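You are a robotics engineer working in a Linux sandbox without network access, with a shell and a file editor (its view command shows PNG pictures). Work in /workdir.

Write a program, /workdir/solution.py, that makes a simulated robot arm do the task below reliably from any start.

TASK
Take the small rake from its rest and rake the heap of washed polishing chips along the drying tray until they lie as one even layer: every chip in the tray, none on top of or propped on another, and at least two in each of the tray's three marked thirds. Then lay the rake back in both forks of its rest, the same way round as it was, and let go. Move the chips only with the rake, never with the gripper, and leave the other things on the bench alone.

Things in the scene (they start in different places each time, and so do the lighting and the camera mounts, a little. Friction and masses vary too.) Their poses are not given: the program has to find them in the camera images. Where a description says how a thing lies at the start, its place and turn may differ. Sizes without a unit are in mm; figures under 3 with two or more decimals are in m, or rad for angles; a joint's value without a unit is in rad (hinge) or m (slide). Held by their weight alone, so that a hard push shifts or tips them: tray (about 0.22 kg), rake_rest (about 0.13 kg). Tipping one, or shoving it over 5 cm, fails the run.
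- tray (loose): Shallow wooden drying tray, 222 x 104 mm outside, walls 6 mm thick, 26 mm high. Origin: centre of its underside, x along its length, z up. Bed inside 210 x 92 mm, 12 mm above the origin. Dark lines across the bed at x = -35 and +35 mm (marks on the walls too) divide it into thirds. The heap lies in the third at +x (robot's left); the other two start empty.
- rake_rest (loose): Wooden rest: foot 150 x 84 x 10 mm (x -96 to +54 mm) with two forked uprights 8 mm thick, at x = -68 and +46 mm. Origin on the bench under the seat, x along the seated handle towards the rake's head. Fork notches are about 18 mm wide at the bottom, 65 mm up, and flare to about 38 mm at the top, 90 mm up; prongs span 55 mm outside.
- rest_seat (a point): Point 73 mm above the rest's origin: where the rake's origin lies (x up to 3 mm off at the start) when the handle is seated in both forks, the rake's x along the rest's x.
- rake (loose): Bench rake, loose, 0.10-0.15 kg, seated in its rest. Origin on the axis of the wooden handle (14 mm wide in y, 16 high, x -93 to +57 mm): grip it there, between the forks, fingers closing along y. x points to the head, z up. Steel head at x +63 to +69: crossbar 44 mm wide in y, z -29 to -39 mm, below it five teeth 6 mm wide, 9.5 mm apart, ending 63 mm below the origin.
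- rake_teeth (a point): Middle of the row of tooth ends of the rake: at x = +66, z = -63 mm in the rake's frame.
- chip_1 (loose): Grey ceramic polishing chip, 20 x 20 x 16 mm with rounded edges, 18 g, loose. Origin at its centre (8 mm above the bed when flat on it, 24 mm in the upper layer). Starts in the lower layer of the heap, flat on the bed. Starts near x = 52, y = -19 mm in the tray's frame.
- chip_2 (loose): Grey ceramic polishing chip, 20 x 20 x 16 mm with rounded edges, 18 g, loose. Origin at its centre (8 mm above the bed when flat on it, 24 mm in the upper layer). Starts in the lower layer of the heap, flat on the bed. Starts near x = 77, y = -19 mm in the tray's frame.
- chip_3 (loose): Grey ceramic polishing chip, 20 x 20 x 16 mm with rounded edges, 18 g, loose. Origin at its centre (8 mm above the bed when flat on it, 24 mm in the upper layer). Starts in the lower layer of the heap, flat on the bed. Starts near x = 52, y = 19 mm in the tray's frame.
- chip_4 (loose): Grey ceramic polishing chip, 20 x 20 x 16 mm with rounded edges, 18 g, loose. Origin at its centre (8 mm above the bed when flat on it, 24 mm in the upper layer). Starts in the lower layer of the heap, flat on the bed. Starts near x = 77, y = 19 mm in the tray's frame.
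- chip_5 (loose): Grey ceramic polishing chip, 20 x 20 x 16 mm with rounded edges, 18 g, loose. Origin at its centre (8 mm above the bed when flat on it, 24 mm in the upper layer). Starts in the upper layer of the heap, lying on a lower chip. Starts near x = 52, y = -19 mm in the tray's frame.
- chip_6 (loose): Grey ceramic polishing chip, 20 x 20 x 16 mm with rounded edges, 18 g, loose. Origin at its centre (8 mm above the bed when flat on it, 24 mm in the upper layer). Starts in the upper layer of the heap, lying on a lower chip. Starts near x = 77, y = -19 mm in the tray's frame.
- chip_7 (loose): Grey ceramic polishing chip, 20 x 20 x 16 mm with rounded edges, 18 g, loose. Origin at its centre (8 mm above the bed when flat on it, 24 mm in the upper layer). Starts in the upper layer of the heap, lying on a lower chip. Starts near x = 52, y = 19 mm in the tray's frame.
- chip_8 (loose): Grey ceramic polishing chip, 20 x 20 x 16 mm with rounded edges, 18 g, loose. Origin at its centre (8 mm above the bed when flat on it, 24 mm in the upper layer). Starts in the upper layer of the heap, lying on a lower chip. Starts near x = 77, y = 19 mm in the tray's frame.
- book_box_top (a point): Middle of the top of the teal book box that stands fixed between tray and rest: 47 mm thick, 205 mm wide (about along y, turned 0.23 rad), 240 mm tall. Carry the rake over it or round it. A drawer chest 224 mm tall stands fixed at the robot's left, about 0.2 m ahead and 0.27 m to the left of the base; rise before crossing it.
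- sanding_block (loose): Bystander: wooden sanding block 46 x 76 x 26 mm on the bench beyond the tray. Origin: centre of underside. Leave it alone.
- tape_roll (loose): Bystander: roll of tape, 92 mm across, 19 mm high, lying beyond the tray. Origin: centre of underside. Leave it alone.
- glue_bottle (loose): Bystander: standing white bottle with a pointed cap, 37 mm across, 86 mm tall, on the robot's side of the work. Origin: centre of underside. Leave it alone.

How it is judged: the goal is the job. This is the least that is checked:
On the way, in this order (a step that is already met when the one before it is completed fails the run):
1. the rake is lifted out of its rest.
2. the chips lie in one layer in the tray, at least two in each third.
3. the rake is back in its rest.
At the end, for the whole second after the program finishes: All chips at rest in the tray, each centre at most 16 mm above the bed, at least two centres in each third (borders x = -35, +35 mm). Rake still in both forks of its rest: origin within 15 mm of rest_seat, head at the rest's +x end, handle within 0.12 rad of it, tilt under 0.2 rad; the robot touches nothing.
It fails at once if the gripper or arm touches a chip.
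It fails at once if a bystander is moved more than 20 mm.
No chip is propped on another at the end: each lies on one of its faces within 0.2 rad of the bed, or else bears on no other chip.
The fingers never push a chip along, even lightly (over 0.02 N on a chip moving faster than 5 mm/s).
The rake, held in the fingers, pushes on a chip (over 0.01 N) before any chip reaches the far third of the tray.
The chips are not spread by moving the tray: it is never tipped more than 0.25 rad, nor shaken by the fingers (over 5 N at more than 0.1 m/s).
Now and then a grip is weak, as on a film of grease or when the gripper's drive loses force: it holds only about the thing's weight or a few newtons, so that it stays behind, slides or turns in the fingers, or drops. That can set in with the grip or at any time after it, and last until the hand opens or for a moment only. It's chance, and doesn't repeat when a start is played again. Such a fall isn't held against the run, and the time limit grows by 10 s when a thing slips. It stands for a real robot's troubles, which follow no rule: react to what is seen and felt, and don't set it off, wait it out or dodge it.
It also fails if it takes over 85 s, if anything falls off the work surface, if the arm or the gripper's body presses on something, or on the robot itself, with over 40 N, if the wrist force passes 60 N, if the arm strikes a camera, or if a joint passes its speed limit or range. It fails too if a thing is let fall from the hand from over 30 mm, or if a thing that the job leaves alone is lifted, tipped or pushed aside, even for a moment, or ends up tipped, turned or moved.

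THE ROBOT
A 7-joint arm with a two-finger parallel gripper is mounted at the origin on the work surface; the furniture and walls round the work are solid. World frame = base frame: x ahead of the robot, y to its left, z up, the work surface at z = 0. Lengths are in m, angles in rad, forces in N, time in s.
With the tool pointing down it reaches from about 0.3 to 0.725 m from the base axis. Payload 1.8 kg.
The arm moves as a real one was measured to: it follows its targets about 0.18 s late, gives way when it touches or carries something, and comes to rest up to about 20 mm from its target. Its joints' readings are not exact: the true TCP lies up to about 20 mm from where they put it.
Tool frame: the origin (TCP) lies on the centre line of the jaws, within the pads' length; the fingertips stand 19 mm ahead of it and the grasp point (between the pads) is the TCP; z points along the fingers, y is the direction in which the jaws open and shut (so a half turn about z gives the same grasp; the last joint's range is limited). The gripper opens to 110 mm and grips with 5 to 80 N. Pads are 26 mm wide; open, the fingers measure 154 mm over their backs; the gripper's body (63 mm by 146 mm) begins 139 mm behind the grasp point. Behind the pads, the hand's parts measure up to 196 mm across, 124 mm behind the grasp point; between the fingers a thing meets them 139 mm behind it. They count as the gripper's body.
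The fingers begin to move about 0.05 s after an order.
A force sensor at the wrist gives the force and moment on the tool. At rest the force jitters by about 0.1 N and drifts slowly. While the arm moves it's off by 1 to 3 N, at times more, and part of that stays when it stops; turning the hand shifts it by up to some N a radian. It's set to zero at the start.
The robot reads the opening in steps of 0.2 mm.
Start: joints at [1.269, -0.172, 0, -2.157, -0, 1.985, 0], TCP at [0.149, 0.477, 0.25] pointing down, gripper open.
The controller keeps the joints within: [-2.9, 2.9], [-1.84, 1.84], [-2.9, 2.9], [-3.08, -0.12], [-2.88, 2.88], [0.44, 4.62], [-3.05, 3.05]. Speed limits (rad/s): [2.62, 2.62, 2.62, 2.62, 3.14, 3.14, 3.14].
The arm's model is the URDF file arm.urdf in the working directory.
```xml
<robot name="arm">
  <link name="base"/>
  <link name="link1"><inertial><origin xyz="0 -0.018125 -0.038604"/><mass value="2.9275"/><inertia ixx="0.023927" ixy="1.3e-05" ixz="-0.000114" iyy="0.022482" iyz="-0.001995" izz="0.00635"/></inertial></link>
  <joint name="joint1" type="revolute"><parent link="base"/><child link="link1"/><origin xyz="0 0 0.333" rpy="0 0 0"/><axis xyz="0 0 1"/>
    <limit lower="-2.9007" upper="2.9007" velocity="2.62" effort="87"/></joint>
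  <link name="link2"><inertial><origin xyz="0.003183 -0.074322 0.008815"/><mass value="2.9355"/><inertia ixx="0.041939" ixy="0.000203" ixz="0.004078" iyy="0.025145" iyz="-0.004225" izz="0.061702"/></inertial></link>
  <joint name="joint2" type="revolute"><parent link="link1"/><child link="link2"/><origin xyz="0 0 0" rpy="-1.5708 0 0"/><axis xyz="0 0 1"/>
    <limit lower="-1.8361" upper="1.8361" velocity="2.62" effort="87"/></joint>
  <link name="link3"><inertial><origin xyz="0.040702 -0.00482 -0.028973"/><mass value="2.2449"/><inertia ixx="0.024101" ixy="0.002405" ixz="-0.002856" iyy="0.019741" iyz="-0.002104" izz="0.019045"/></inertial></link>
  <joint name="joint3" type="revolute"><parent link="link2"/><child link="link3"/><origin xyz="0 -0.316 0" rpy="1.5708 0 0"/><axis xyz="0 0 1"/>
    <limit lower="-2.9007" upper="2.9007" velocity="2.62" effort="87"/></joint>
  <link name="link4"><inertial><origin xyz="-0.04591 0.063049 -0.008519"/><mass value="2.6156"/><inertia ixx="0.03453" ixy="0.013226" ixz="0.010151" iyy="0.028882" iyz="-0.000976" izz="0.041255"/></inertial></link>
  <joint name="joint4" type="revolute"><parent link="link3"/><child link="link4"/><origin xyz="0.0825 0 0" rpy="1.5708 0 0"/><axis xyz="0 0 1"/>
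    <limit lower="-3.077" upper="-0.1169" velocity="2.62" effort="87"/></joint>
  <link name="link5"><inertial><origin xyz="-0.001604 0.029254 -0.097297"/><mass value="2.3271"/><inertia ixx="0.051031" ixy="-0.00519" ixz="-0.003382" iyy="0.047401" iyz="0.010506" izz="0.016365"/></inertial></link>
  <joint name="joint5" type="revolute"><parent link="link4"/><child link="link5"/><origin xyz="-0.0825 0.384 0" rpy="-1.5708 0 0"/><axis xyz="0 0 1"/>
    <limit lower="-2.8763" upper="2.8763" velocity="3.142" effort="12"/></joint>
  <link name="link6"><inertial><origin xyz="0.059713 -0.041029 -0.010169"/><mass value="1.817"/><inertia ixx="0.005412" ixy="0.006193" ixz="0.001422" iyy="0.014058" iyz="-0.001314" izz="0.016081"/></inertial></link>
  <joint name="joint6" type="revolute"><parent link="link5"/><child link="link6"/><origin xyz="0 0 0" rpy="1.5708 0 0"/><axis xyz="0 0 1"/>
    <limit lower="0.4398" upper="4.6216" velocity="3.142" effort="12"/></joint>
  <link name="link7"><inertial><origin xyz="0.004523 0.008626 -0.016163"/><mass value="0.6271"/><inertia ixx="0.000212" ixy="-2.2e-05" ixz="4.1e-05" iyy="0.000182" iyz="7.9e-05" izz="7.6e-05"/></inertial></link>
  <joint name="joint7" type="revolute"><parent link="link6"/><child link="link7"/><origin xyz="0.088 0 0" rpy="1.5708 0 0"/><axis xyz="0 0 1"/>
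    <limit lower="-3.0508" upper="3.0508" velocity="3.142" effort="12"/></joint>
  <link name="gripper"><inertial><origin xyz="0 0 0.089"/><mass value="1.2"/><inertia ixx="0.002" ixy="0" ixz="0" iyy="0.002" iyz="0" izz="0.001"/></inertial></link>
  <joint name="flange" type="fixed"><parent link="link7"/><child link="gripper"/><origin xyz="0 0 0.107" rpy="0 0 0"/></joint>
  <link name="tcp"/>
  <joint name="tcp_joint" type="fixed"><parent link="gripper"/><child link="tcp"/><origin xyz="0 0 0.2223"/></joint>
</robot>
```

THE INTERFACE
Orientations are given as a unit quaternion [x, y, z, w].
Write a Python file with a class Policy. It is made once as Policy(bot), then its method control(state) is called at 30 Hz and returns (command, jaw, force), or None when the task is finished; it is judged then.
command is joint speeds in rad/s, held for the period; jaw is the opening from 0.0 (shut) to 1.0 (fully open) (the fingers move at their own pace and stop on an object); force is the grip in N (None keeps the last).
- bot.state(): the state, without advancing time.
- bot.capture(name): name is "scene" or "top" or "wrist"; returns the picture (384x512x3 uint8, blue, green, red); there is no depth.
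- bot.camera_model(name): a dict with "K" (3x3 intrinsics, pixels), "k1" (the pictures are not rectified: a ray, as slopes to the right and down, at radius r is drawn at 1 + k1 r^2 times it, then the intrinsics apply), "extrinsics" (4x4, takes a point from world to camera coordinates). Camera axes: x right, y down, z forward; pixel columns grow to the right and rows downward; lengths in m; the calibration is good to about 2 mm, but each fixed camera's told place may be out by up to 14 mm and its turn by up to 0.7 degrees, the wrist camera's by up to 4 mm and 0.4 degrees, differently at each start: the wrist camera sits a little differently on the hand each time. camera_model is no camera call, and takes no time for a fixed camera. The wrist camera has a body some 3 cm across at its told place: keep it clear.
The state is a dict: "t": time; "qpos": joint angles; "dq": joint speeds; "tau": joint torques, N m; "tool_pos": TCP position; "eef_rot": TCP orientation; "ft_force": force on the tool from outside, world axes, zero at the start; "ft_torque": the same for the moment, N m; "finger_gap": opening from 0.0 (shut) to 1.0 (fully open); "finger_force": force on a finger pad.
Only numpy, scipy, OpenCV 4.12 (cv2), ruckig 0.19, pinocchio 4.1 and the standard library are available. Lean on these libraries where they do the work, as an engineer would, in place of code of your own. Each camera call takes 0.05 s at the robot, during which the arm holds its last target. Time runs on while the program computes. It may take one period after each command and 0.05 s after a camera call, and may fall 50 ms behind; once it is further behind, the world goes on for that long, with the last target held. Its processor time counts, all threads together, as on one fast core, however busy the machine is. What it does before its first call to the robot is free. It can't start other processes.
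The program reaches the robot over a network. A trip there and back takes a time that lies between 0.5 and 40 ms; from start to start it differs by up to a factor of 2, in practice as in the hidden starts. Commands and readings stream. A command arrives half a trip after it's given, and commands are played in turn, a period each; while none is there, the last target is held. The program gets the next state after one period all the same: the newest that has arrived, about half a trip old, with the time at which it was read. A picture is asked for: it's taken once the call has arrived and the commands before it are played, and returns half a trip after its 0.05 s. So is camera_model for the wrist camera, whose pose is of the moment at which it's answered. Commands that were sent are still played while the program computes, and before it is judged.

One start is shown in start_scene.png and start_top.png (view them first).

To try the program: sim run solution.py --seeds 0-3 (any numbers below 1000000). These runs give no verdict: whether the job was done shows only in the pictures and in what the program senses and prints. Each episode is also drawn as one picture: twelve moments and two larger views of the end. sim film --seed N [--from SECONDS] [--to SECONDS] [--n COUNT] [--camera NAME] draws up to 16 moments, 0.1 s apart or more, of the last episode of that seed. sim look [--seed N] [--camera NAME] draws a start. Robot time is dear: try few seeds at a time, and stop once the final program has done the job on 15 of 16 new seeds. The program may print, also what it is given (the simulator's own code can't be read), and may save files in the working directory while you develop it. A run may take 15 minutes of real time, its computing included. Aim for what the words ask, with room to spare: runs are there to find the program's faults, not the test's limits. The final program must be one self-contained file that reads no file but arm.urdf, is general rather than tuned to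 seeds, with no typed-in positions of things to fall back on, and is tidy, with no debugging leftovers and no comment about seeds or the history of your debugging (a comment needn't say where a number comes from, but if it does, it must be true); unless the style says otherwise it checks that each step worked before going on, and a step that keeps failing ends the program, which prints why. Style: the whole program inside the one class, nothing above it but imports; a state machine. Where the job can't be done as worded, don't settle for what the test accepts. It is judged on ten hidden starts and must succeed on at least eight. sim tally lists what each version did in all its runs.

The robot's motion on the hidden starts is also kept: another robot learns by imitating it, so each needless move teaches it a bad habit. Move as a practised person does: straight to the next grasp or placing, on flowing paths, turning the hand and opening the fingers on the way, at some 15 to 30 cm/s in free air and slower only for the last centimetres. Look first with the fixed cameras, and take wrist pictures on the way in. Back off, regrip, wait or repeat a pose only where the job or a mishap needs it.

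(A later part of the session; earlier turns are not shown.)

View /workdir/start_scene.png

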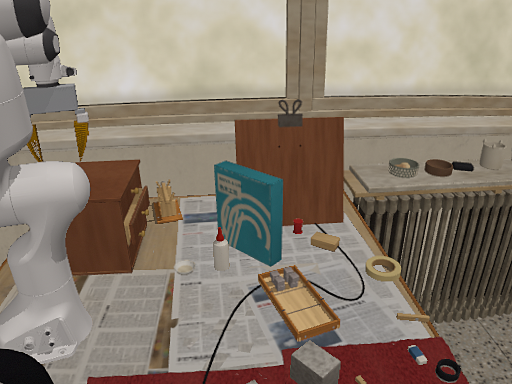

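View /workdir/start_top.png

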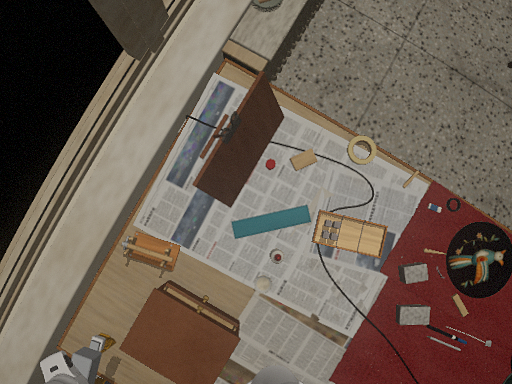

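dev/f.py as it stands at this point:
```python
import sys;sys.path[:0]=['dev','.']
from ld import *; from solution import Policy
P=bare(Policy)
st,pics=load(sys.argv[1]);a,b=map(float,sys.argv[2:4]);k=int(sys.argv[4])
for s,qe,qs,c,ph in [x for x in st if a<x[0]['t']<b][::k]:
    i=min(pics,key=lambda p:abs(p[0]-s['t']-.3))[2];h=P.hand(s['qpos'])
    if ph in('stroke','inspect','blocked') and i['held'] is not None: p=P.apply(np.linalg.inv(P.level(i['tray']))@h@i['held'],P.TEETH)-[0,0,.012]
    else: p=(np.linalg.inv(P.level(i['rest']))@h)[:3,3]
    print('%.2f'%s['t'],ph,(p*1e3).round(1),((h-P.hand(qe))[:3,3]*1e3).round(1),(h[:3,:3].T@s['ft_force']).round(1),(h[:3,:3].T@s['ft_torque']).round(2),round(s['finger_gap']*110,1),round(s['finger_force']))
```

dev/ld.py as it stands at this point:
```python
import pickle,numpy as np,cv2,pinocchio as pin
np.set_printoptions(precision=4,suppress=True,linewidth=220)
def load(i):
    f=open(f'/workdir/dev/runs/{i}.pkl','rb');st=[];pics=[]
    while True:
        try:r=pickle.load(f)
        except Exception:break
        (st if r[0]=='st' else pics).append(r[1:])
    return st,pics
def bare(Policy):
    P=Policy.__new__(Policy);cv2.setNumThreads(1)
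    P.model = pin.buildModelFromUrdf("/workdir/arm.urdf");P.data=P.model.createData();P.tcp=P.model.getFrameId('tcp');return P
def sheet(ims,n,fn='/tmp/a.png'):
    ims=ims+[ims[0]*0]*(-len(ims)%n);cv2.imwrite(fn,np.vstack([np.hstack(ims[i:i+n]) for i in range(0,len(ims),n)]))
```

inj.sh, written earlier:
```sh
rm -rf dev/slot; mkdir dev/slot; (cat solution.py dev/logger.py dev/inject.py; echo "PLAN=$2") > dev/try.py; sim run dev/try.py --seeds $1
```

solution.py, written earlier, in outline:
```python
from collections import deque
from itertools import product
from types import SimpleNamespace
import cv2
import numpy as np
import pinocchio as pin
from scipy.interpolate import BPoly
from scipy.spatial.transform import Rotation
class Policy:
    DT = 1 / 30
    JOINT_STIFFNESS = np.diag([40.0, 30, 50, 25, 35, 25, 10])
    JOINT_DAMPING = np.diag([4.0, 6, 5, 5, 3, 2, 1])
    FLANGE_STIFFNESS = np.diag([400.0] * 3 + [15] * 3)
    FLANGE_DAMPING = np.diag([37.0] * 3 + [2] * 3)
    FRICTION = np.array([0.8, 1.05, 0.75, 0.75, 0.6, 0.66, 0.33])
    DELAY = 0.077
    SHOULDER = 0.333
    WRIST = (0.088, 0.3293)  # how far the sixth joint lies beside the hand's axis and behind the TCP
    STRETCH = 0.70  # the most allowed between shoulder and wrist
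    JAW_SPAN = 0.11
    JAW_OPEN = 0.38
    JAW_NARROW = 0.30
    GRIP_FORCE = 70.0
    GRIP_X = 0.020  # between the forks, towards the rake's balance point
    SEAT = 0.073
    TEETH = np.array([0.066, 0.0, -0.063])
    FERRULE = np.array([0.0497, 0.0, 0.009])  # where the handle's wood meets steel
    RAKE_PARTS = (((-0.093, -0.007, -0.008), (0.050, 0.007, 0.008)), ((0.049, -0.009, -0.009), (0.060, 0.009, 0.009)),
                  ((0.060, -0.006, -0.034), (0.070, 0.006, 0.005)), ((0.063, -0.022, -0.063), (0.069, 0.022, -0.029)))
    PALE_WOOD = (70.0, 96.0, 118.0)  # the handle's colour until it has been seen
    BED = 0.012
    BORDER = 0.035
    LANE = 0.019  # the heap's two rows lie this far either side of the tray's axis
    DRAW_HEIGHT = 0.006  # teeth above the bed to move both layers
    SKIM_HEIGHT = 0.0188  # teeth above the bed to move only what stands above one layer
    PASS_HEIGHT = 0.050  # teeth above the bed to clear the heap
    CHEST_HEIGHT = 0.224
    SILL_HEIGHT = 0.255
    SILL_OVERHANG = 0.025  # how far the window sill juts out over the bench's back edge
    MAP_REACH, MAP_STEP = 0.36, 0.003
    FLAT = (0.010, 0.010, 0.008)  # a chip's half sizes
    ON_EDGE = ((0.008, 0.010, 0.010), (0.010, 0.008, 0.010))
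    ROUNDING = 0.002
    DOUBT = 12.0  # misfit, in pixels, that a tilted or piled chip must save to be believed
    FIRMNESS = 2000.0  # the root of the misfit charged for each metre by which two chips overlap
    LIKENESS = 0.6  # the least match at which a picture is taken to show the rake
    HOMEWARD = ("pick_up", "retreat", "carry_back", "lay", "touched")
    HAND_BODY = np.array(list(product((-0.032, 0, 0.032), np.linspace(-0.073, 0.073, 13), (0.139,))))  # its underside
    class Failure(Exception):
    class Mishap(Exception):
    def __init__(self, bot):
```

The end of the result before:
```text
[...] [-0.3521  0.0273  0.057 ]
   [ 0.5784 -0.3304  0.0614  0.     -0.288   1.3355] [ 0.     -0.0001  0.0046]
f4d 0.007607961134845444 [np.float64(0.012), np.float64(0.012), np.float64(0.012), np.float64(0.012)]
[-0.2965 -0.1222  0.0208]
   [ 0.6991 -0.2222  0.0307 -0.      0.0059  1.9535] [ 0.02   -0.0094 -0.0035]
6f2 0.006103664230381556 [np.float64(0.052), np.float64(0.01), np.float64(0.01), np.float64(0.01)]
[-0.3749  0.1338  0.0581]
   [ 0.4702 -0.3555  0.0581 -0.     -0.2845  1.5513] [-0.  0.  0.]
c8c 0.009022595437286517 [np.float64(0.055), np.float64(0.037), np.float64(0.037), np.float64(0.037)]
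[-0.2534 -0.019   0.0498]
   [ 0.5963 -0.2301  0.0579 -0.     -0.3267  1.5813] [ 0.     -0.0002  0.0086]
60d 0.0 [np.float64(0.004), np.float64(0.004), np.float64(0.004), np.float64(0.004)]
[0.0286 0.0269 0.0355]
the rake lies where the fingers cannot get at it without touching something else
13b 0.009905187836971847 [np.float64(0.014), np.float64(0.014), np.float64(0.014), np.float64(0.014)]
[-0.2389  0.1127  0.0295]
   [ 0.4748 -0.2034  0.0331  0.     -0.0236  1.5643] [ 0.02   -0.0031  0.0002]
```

```bash
cd /workdir && bash dev/inj.sh 22,23,26,27 "[('stroke',2.6,70,.14),('carry_out',.95,70,.14),('carry_back',.3,70,.14),('carry_back',1.45,70,.14)]" | awk '/refine/{n++; if(n>1 && p==$2) next; p=$2} {print}'
```

```text
seed 22: ran (38.46 s, 1.23 s of it while the program computed)
  peaks (forces smoothed over 0.04 s; joint_speed as a share of its limit): {'wrist_N': 4.54, 'joint_speed': 0.55}
  printed:
    RUN f4d
    INJECT ('carry_out', 0.95, 70, 0.14)
    5.5 s: the rake is no longer in the fingers
      refine 7.1 [ 0.495   0.203   0.0556 -0.0253 -0.4644  1.7805] 0.91
      refine 9.4 [ 0.4948  0.2031  0.0546 -0.0313 -0.4614  1.7834] 0.7
      refine 10.4 [ 0.49    0.2069  0.0538 -0.0234 -0.4811  1.7817] 0.69
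    13.8 s: the rake did not go into the forks
      chips 32.0 (77,-22,f) (53,-20,f) (26,-15,e) (12,-10,e) (-6,19,f) (-25,18,f) (-55,17,f) (-73,17,e)
    reach@0.0 aim@1.8 grip@2.5 lift@3.5 carry_out@4.1 lost@5.5 seek@5.5 pick_up@7.0 carry_back@12.8 lay@13.3 touched@13.8 lay@14.9 let_go@17.2 aim@18.1 grip@18.6 lift@19.7 carry_out@20.3 stroke@23.3 inspect@29.9 carry_back@32.0 lay@34.5 let_go@36.1 done@37.0
seed 23: ran (52.9 s, 1.35 s of it while the program computed)
  peaks (forces smoothed over 0.04 s; joint_speed as a share of its limit): {'wrist_N': 3.53, 'joint_speed': 0.44}
  printed:
    RUN f35
    INJECT ('stroke', 2.6, 70, 0.14)
    10.3 s: the hold is bad; regripping in the rest
    10.3 s: the rake is no longer in the fingers
      refine 12.8 [ 0.5815 -0.3169  0.0651 -0.0168 -0.2611  1.3196] 0.86
      refine 15.3 [ 0.5815 -0.3166  0.0682 -0.0198 -0.2547  1.3229] 0.73
      refine 16.3 [ 0.5787 -0.3129  0.0612 -0.0446 -0.2319  1.317 ] 0.69
      chips 32.3 (79,-16,P) (77,-17,f) (54,-17,P) (52,-17,f) (6,16,f) (4,17,P) (-15,21,f) (-16,21,P)
    32.3 s: a chip at x = 54 mm lies on or against another; a chip at x = 4 mm lies on or against another; a chip at x = 79 mm lies on or against another; a chip at x = -16 mm lies on or against another; the far third holds fewer than two chips
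      chips 37.4 (78,-17,f) (52,-19,f) (25,-15,e) (10,-21,e) (6,16,f) (4,17,P) (-15,22,f) (-16,21,P)
    37.4 s: a chip at x = 4 mm lies on or against another; a chip at x = -16 mm lies on or against another; the far third holds fewer than two chips
      chips 41.9 (78,-18,f) (52,-19,f) (25,-15,e) (10,-21,e) (6,16,f) (-14,22,f) (-37,18,e) (-54,20,e)
    41.9 s: the far third holds fewer than two chips
      chips 46.3 (78,-18,f) (52,-19,f) (26,-15,e) (10,-21,e) (-5,16,f) (-24,22,f) (-43,17,e) (-60,20,e)
    reach@0.0 aim@1.9 grip@2.5 lift@3.6 carry_out@4.2 stroke@7.3 retreat@10.3 lost@10.3 seek@10.4 pick_up@12.7 carry_back@18.7 lay@21.9 let_go@24.1 aim@24.9 grip@25.5 lift@26.6 carry_out@27.1 inspect@30.3 stroke@32.9 inspect@35.1 stroke@38.0 inspect@40.0 stroke@42.5 inspect@44.3 carry_back@46.3 lay@48.9 let_go@50.5 done@51.5
seed 26: ran (50.56 s, 1.04 s of it while the program computed)
  peaks (forces smoothed over 0.04 s; joint_speed as a share of its limit): {'wrist_N': 4.13, 'joint_speed': 0.26}
  printed:
    RUN 52e
    INJECT ('carry_back', 1.45, 70, 0.14)
      chips 15.8 (78,17,f) (77,-16,f) (54,-19,f) (52,23,f) (26,-18,e) (12,-27,e) (5,13,f) (-12,26,e)
    15.8 s: the far third holds fewer than two chips
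      chips 21.1 (78,17,f) (65,-16,f) (52,23,f) (46,-19,f) (5,13,f) (-0,-18,e) (-12,26,e) (-16,-27,e)
    21.1 s: the far third holds fewer than two chips
      chips 25.9 (78,17,f) (65,-16,f) (52,23,f) (46,-19,f) (2,13,f) (0,-18,e) (-16,-28,e) (-41,26,e)
    25.9 s: the far third holds fewer than two chips
      chips 30.6 (78,17,f) (65,-16,f) (52,23,f) (46,-19,f) (1,13,f) (0,-18,e) (-16,-28,e) (-40,26,e)
    30.6 s: the far third holds fewer than two chips
      chips 35.3 (78,17,f) (66,-16,f) (52,23,f) (46,-19,f) (1,13,f) (0,-18,e) (-16,-28,e) (-40,26,e)
    35.3 s: the far third holds fewer than two chips
      chips 40.0 (78,17,f) (65,-16,f) (52,23,f) (46,-19,f) (0,-18,e) (-2,13,f) (-16,-28,e) (-41,26,e)
    40.0 s: the far third holds fewer than two chips
      chips 44.7 (78,17,f) (66,-16,f) (52,23,f) (46,-19,f) (-0,-18,e) (-8,13,f) (-16,-28,e) (-41,26,e)
    44.7 s: the far third holds fewer than two chips
    46.6 s: the rake is no longer in the fingers
      refine 48.4 [ 0.4763  0.1026  0.0501 -0.0061 -0.3135  1.3594] 0.79
    Stopped in state 'pick_up' at 48.4 s: the rake lies where the fingers cannot get at it without touching something else
    reach@0.0 aim@1.7 grip@2.4 lift@3.5 carry_out@4.1 stroke@7.1 inspect@13.7 stroke@16.4 inspect@19.1 stroke@21.7 inspect@24.1 stroke@26.5 inspect@28.8 stroke@31.2 inspect@33.5 stroke@35.9 inspect@38.3 stroke@40.6 inspect@42.9 carry_back@44.7 lost@46.6 seek@46.6 pick_up@48.3
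seed 27: ran (26.28 s, 2.7 s of it while the program computed)
  peaks (forces smoothed over 0.04 s; joint_speed as a share of its limit): {'wrist_N': 3.88, 'joint_speed': 0.49}
  printed:
    RUN 498
    INJECT ('carry_back', 0.3, 70, 0.14)
      chips 15.9 (78,-20,f) (53,-15,f) (28,-25,e) (13,-26,e) (-5,21,f) (-25,23,f) (-44,27,e) (-65,20,e)
    16.6 s: the rake is no longer in the fingers
      refine 18.4 [ 0.54   -0.2143  0.0309  1.4179 -0.0911  1.4469] 0.6
      refine 21.4 [ 0.5318 -0.2618  0.04   -1.4543 -0.1902  1.4728] 0.54
      refine 24.1 [ 0.542  -0.2113  0.0271  1.6862 -0.0257  1.4094] 0.6
    Stopped in state 'pick_up' at 24.1 s: the rake lies where the fingers cannot get at it without touching something else
    reach@0.0 aim@1.8 grip@2.5 lift@3.6 carry_out@4.1 stroke@7.1 inspect@13.8 carry_back@15.9 lost@16.6 seek@16.6 pick_up@24.0
seed 22 drawn, picture: /workdir/pics/film_36_22.png
seed 23 drawn, picture: /workdir/pics/film_36_23.png
seed 26 drawn, picture: /workdir/pics/film_36_26.png
seed 27 drawn, picture: /workdir/pics/film_36_27.png
4 run
```

```bash
cd /workdir && python3 dev/f.py 52e 7 13.8 6; python3 dev/f.py 52e 26.5 29 5; python3 - <<'E'
import sys;sys.path[:0]=['dev','.']
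from ld import *; from solution import Policy
P=bare(Policy)
for r in('52e','498'):
  st,pics=load(r)
  for t,v,i in pics[:16]:print(round(t,1),i['phase'],v.name,*[None if i[k] is None else P.vector(i[k]) for k in('tray','held')])
E
sim film --seed 26 --from 7.5 --to 11 --n 12 --camera wrist
```

```text
7.02 carry_out [-535.3 -152.5  297.8] [-1.2 16.4 30.2] [-1.9 -0.2  0.4] [0.04 0.46 0.01] 11.2 70
7.27 stroke [ 74.3  45.6 153.1] [-1.5 -0.2 24. ] [-1.2  0.8 -1.5] [0.1  0.39 0.01] 11.2 70
7.47 stroke [ 73.9  43.6 112. ] [-4.9 -6.7 20.3] [-0.2  0.6 -1.6] [0.12 0.39 0.01] 11.2 70
7.67 stroke [83.5 34.4 79.9] [-7.4 -9.1 17.1] [ 0.6  0.6 -1.6] [0.06 0.29 0.  ] 11.2 70
7.92 stroke [96.7 20.5 47.3] [-1.4 -1.6  6.4] [ 0.8 -0.8 -2.8] [-0.06  0.23  0.  ] 11.2 70
8.12 stroke [97.9 19.4 36.5] [-0.5 -0.7  4.7] [ 0.1 -0.2 -1.6] [ 0.01  0.26 -0.  ] 11.2 70
8.32 stroke [98.4 19.4 28.2] [-1.  -2.5  6.7] [-0.1  0.  -0.8] [0.02 0.3  0.01] 11.2 70
8.53 stroke [101.2  18.6  17.1] [-1.2 -2.5  5.7] [ 0.1  0.2 -1.6] [0.02 0.27 0.01] 11.2 70
8.72 stroke [103.8  17.4   8. ] [-0.9  1.9  1.6] [ 0.7  0.1 -1.6] [-0.    0.22  0.01] 11.2 70
8.93 stroke [97.8 16.8  5.7] [-1.2 10.2 -0.5] [ 1.1 -0.1 -2.1] [ 0.02  0.16 -0.  ] 11.2 70
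9.12 stroke [80.4 16.7  6.6] [-1.1 11.1  0.2] [ 0.9 -0.1 -1.5] [ 0.04  0.21 -0.  ] 11.2 70
9.32 stroke [61.9 16.5  6.5] [-0.9 10.6  0.1] [-0.5  0.2 -1.9] [0.01 0.28 0.01] 11.2 70
9.53 stroke [44.4 16.2  6.6] [-0.6 11.1  0.1] [ 1.1  0.3 -1.2] [-0.    0.13  0.01] 11.2 70
9.72 stroke [26.9 16.2  6.8] [-0.4  8.9 -0.8] [ 0.4  0.5 -1.1] [0.02 0.28 0.02] 11.2 70
9.93 stroke [ 7.3 18.5  8.8] [ 0.3  0.9 -4.9] [-0.4 -0.3 -2.3] [0.01 0.42 0.01] 11.2 70
10.12 stroke [ 4.9 18.2 15.6] [-0.   6.1 -3.1] [ 0.7 -0.1 -0.7] [ 0.06  0.2  -0.  ] 11.2 70
10.32 stroke [-6.2 18.  20. ] [-0.4 12.3  1. ] [ 0.3 -0.8 -1.3] [ 0.02  0.2  -0.  ] 11.2 70
10.53 stroke [-25.9  18.7  19.8] [-1.  10.9  0.9] [-0.1  0.2 -0.9] [ 0.04  0.32 -0.  ] 11.2 70
10.72 stroke [-43.8  18.5  18.8] [-0.5  9.5 -1.5] [ 0.3  0.3 -2.2] [ 0.03  0.31 -0.  ] 11.2 70
10.93 stroke [-57.8  18.6  23.7] [ -0.    2.4 -10.4] [-0.7  0.6 -2.6] [ 0.01  0.42 -0.  ] 11.2 70
11.12 stroke [-60.   18.2  40.1] [ -1.2 -11.   -8.6] [-1.4 -0.4 -1.2] [0.04 0.49 0.  ] 11.2 70
11.32 stroke [-40.   13.3  50.6] [ -2.5 -21.8   0.1] [-1.4  0.4 -1.5] [ 0.03  0.4  -0.  ] 11.2 70
11.53 stroke [-5.3  5.6 49.9] [ -2.6 -20.8  -0.1] [-0.1 -0.6 -1.2] [ 0.01  0.3  -0.01] 11.2 70
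11.72 stroke [27.7 -1.5 49.1] [ -3.1 -20.8  -0.9] [ 0.5 -0.7 -1.6] [ 0.01  0.3  -0.01] 11.2 70
11.93 stroke [60.5 -9.3 49.7] [ -3.  -20.3   0.1] [ 0.6 -0.4 -0.8] [0.02 0.27 0.02] 11.2 70
12.12 stroke [ 90.8 -16.4  48.4] [-1.6 -9.5  5.8] [ 1.4  0.1 -1.3] [-0.03  0.09  0.  ] 11.2 70
12.38 stroke [101.4 -18.1  40.1] [-0.9  1.   6.6] [ 0.3  0.2 -1.8] [0.04 0.24 0.01] 11.2 70
12.57 stroke [100.2 -18.6  29.7] [-0.1  0.4  6.3] [-0.7 -0.3 -0.9] [-0.01  0.27 -0.  ] 11.2 70
12.78 stroke [ 97.4 -18.   20.3] [-1.3  5.9  1.6] [ 0.8  0.  -1.3] [0.01 0.22 0.01] 11.2 70
12.97 stroke [ 85.5 -19.   18.5] [-0.9 11.5  0. ] [ 0.8  0.1 -1.3] [-0.02  0.19 -0.01] 11.2 70
13.18 stroke [ 65.7 -18.9  19.1] [-1.1 10.6  0.4] [ 0.6 -0.2 -1.1] [0.01 0.27 0.01] 11.2 70
13.38 stroke [ 47.7 -19.2  19.1] [-0.9 10.6  0.3] [ 0.1  0.  -1.4] [0.01 0.29 0.01] 11.2 70
13.57 stroke [ 30.2 -19.5  19.2] [-0.5 10.2 -0.3] [ 0.9 -0.5 -0.8] [0.02 0.3  0.01] 11.2 70
13.78 inspect [ 14.8 -19.4  22. ] [-0.1  4.  -9.1] [-0.5  0.1 -2.8] [0.03 0.38 0.  ] 11.2 70
26.51 stroke [ 39.8   6.8 162.6] [ 3.2  7.  31.3] [ 0.1 -0.5  0.1] [0.   0.31 0.01] 11.2 70
26.68 stroke [ 31.1  13.  119.4] [ 1.5  5.2 24.2] [ 0.5 -0.3 -2.2] [0.06 0.32 0.01] 11.2 70
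26.84 stroke [24.2 16.6 86.6] [-0.4  0.4 19.1] [-0.3  0.5 -1.4] [0.06 0.35 0.01] 11.2 70
27.01 stroke [22.7 17.6 60.9] [-1.3 -1.2 13.6] [ 0.7  0.4 -2.4] [ 0.02  0.26 -0.01] 11.2 70
27.23 stroke [22.9 17.9 40. ] [-1.5 -1.1  4.3] [ 0.   0.1 -1.4] [0.03 0.31 0.02] 11.2 70
27.39 stroke [23.6 16.7 33.4] [-0.5 -0.3  5.4] [ 0.1  0.1 -1. ] [-0.01  0.27  0.02] 11.2 70
27.56 stroke [23.6 16.7 26.3] [-0.7 -0.4  7.1] [ 0.5  0.1 -1.1] [ 0.03  0.27 -0.01] 11.2 70
27.73 stroke [23.7 16.8 16.8] [-0.9 -0.5  6.6] [ 0.4  0.3 -1.2] [0.02 0.29 0.  ] 11.2 70
27.89 stroke [23.6 16.5  7.7] [-0.8  0.5  3.8] [ 0.2 -0.4 -1.6] [ 0.01  0.27 -0.  ] 11.2 70
28.06 stroke [21.8 16.6  5.9] [-1.2  7.   0.2] [ 0.4 -0.1 -1. ] [0.08 0.14 0.  ] 11.2 70
28.23 stroke [11.4 15.9  5.6] [-1.  11.1 -0.2] [ 0.7 -0.2 -1.1] [0.01 0.24 0.01] 11.2 70
28.39 stroke [-4.2 15.9  6.4] [-1.  10.7  0.5] [ 0.9  0.7 -0.9] [0.  0.3 0. ] 11.2 70
28.56 stroke [-19.3  15.7   6.3] [-0.7  9.4 -1.2] [ 0.2  0.  -1.3] [0.03 0.31 0.01] 11.2 70
28.73 stroke [-31.6  15.5   8.9] [ 0.1  3.3 -9.4] [-0.4 -0.4 -2.3] [ 0.04  0.4  -0.  ] 11.2 70
28.89 inspect [-35.7  15.5  21.6] [  0.5  -1.3 -15.5] [-0.1 -0.2 -2.1] [ 0.04  0.37 -0.01] 11.2 70
0.1 survey top None None
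0.2 survey wrist [ 0.495  -0.225   0.      0.     -0.      1.7308] None
1.7 aim wrist [ 0.495  -0.225   0.      0.     -0.      1.7308] None
2.5 aim wrist [ 0.495  -0.225   0.      0.     -0.      1.7308] None
3.6 grip wrist [ 0.495  -0.225   0.      0.     -0.      1.7308] None
4.7 carry_out wrist [ 0.495  -0.225   0.      0.     -0.      1.7308] [-0.0207  0.      0.0023  0.      0.0495  0.    ]
7.1 find_tray wrist [ 0.495  -0.225   0.      0.     -0.      1.7308] [-0.0207  0.      0.0023  0.      0.0495  0.    ]
7.9 stroke wrist [ 0.5216 -0.2572  0.009  -0.0001  0.0002  1.674 ] [-0.0207  0.      0.0023  0.      0.0495  0.    ]
12.2 stroke wrist [ 0.5229 -0.25    0.0094 -0.0003  0.0008  1.6698] [-0.0207  0.      0.0023  0.      0.0495  0.    ]
14.5 inspect wrist [ 0.5221 -0.2492  0.0093 -0.0002  0.0019  1.6631] [-0.0207  0.      0.0023  0.      0.0495  0.    ]
14.9 inspect wrist [ 0.5233 -0.2529  0.0089  0.0002  0.0023  1.6639] [-0.0207  0.      0.0023  0.      0.0495  0.    ]
15.3 inspect wrist [ 0.5226 -0.2515  0.0119  0.0006  0.0025  1.6671] [-0.0207  0.      0.0023  0.      0.0495  0.    ]
15.3 inspect scene [ 0.5222 -0.2526  0.0114  0.001   0.0024  1.6678] [-0.0207  0.      0.0023  0.      0.0495  0.    ]
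17.0 stroke wrist [ 0.5222 -0.2526  0.0114  0.001   0.0024  1.6678] [-0.0207  0.      0.0023  0.      0.0495  0.    ]
19.8 inspect wrist [ 0.5221 -0.2498  0.0086  0.0012  0.0043  1.6658] [-0.0207  0.      0.0023  0.      0.0495  0.    ]
20.2 inspect wrist [ 0.5233 -0.2528  0.0092  0.0016  0.0046  1.6643] [-0.0207  0.      0.0023  0.      0.0495  0.    ]
0.1 survey top None None
0.2 survey wrist [ 0.575  -0.245   0.      0.     -0.      1.4908] None
1.9 aim wrist [ 0.575  -0.245   0.      0.     -0.      1.4908] None
2.5 aim wrist [ 0.575  -0.245   0.      0.     -0.      1.4908] None
3.6 grip wrist [ 0.575  -0.245   0.      0.     -0.      1.4908] None
4.7 carry_out wrist [ 0.575  -0.245   0.      0.     -0.      1.4908] [-0.0204  0.      0.0009  0.      0.      0.    ]
7.1 find_tray wrist [ 0.575  -0.245   0.      0.     -0.      1.4908] [-0.0204  0.      0.0009  0.      0.      0.    ]
8.0 stroke wrist [ 0.5747 -0.2506  0.0075 -0.0005 -0.0003  1.4397] [-0.0204  0.      0.0009  0.      0.      0.    ]
12.2 stroke wrist [ 0.574  -0.2466  0.0075 -0.0007  0.0011  1.4444] [-0.0204  0.      0.0009  0.      0.      0.    ]
14.6 inspect wrist [ 0.5732 -0.2459  0.0057 -0.0006  0.0022  1.438 ] [-0.0204  0.      0.0009  0.      0.      0.    ]
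15.0 inspect wrist [ 0.5747 -0.2477  0.0063 -0.0008  0.0028  1.437 ] [-0.0204  0.      0.0009  0.      0.      0.    ]
15.4 inspect wrist [ 0.5747 -0.2486  0.0067 -0.0009  0.0032  1.437 ] [-0.0204  0.      0.0009  0.      0.      0.    ]
15.4 inspect scene [ 0.5746 -0.2491  0.0067 -0.0011  0.003   1.4381] [-0.0204  0.      0.0009  0.      0.      0.    ]
17.7 seek wrist [ 0.5746 -0.2491  0.0067 -0.0011  0.003   1.4381] None
18.4 seek wrist [ 0.5746 -0.2491  0.0067 -0.0011  0.003   1.4381] None
20.6 seek wrist [ 0.5746 -0.2491  0.0067 -0.0011  0.003   1.4381] None
picture: /workdir/pics/part_5_26.png
```

View /workdir/pics/part_5_26.png

```bash
cd /workdir && sim film --seed 26 --from 8.2 --to 10.4 --n 12 --camera scene
```

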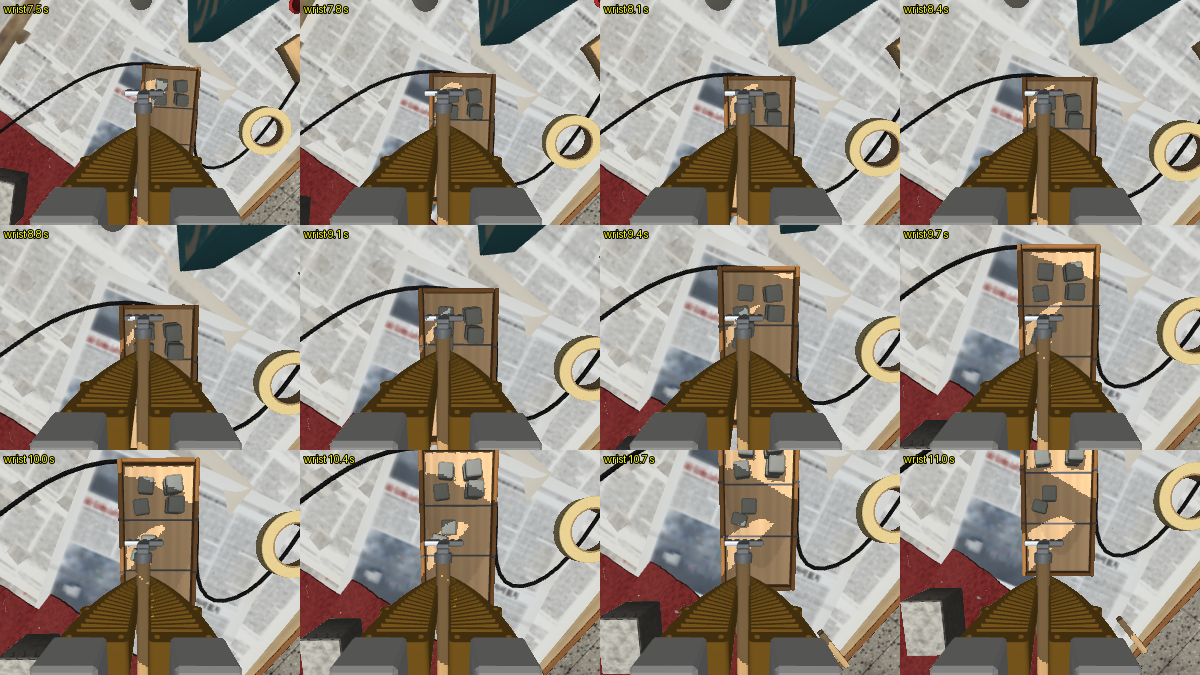

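```text
picture: /workdir/pics/part_6_26.png
```

```bash
cd /workdir && cat > dev/hz.py <<'E'
import sys;sys.path[:0]=['dev','.']
from ld import *; from solution import Policy
P=bare(Policy);P.random=np.random.default_rng(0);P.handle_hue=np.array([.246,.339,.414])
for r in sys.argv[1:]:
  st,pics=load(r)
  a=[p for p in pics if p[2]['phase']=='aim'];g=[p for p in pics if p[2]['phase']=='grip'][0];c=[p for p in pics if p[2]['phase']=='carry_out'][0]
  s=[p for p in pics if p[2]['phase']in('stroke','inspect')]
  P.held=c[2]['held'];H=P.match_held(c[1]);P.held=H;H=P.match_held(c[1])
  print(r,'rest z',np.round([a[1][2]['rest'][2,3]*1e3,g[2]['rest'][2,3]*1e3],1),'tray',np.round([p[2]['tray'][2,3]*1e3 for p in s[:5]],1),'held',(c[2]['held'][[0,2],3]*1e3).round(1),(H[[0,2],3]*1e3).round(1),'ferr row',P.project(c[1],P.apply(c[1].hand@c[2]['held'],P.FERRULE)).round(1),'lay',[round((P.hand(x[0]['qpos'])[2,3]-g[1].hand[2,3])*1e3,1) for x in st if x[4]=='let_go'][:1])
E
python3 dev/hz.py 52e 498 f4d f35 6f2 c0a 02f 05f 173 2ae 348 39e 4dc 6e8 792 83b 897 952 c02 f3a f48 acb; cat dev/a8.py; python3 dev/a8.py 52e:1:3
```

View /tmp/a.png

```text
52e rest z [-5.9  0.6] tray [ 9.   9.4  9.3  8.9 11.9] held [-20.7   2.3] [-20.3   2.2] ferr row [243.2 195.8] lay []
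498 rest z [1.7 1.8] tray [7.5 7.5 5.7 6.3 6.7] held [-20.4   0.9] [-20.    0.7] ferr row [251.4 196.6] lay []
f4d rest z [1.  1.2] tray [7.7 7.7 6.3 7.2 7.8] held [-19.5   0.9] [-19.3   0.8] ferr row [246.8 194.9] lay [np.float64(5.6)]
f35 rest z [5.3 6.5] tray [13.3 13.1 12.5 12.6 12.7] held [-20.2   1. ] [-19.8   0.3] ferr row [246.8 196.3] lay [np.float64(8.5)]
6f2 rest z [2.6 1.5] tray [7.9 6.1 5.3 5.8 5.9] held [-20.2   1. ] [-19.7   1.2] ferr row [239.1 196.2] lay [np.float64(7.8)]
c0a rest z [4.3 4.5] tray [8.4 7.9 7.1 6.7 7.2] held [-20.5   1. ] [-20.3  -0.4] ferr row [240.3 196.9] lay [np.float64(218.0)]
02f rest z [-8.1  2.8] tray [-0.2  4.7  4.6  5.2  3.7] held [-19.3   6. ] [-18.8   5.8] ferr row [242.3 189.9] lay [np.float64(37.2)]
05f rest z [4.3 4.5] tray [9.5 9.9 8.8 9.4 9.4] held [-20.3   1. ] [-20.    0.2] ferr row [246.6 196.5] lay [np.float64(3.3)]
173 rest z [1.5 2.9] tray [9.3 9.  7.5 8.8 9.2] held [-19.7   1.2] [-19.1   1.4] ferr row [243.3 195.4] lay [np.float64(0.9)]
2ae rest z [4.6 6.3] tray [-10.3   5.6   5.6   4.8   4.2] held [-16.2   8.4] [-15.9   8.6] ferr row [243.5 184.3] lay [np.float64(3.2)]
348 rest z [-3.1 11.6] tray [-8.3  2.2  1.6  0.7  0.1] held [-17.    7.3] [-16.4   7.7] ferr row [241.1 185.3] lay [np.float64(34.1)]
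39e rest z [-2.6  2.2] tray [12.3 11.5  9.6  9.7 11.7] held [-19.3   1.2] [-18.9   1.3] ferr row [238.1 194.6] lay [np.float64(1.8)]
4dc rest z [3.  5.2] tray [9.9 8.2 7.8 8.6 9. ] held [-18.9   1.1] [-18.8   1.1] ferr row [249.1 194. ] lay [np.float64(0.9)]
6e8 rest z [8.  4.6] tray [6.  8.  5.9 6.1 5.3] held [-18.3   3.9] [-18.1   4.1] ferr row [243.4 189.3] lay [np.float64(3.1)]
import sys;sys.path[:0]=['dev','.']
from ld import *; from solution import Policy
P=bare(Policy);out=[]
for r in sys.argv[1:]:
  r,a,b=r.split(':');st,pics=load(r)
  for k,(t,v,i) in enumerate(pics[:-1]):
    if v.name!='wrist' or not float(a)<t<float(b):continue
    n=pics[k+1][2];T=n['rest'];im=cv2.resize(v.image,None,fx=1.5,fy=1.5,interpolation=cv2.INTER_CUBIC);print(round(t,1),i['phase'],P.vector(T)[[0,1,2,5]],P.vector(np.linalg.inv(T)@n['rake'])[[0,1,5]],n['held'] is None or P.vector(n['held'])[[0,2,4]])
    for p in P.project(v,P.apply(T,P.rest_edges(np.linalg.inv(v.T@T)[:3,3])[:,0])): cv2.circle(im,tuple(np.round(p*1.5+.25).astype(int)),1,(0,255,0),-1)
    im=im[60:560,210:560].copy();cv2.putText(im,'%.1f %s'%(t,i['phase']),(5,20),0,.6,(0,0,255),2);out.append(im)
sheet(out,6)
1.7 aim [ 0.4515  0.3441 -0.0059  1.3383] [-0.  0.  0.] True
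2.5 aim [0.4478 0.3476 0.0006 1.3451] [0.0008 0.0014 0.0017] True
Traceback (most recent call last):
  File "/workdir/dev/hz.py", line 6, in <module>
    a=[p for p in pics if p[2]['phase']=='aim'];g=[p for p in pics if p[2]['phase']=='grip'][0];c=[p for p in pics if p[2]['phase']=='carry_out'][0]
                                                  ~~~~~~~~~~~~~~~~~~~~~~~~~~~~~~~~~~~~~~~~~~^^^
IndexError: list index out of range
```

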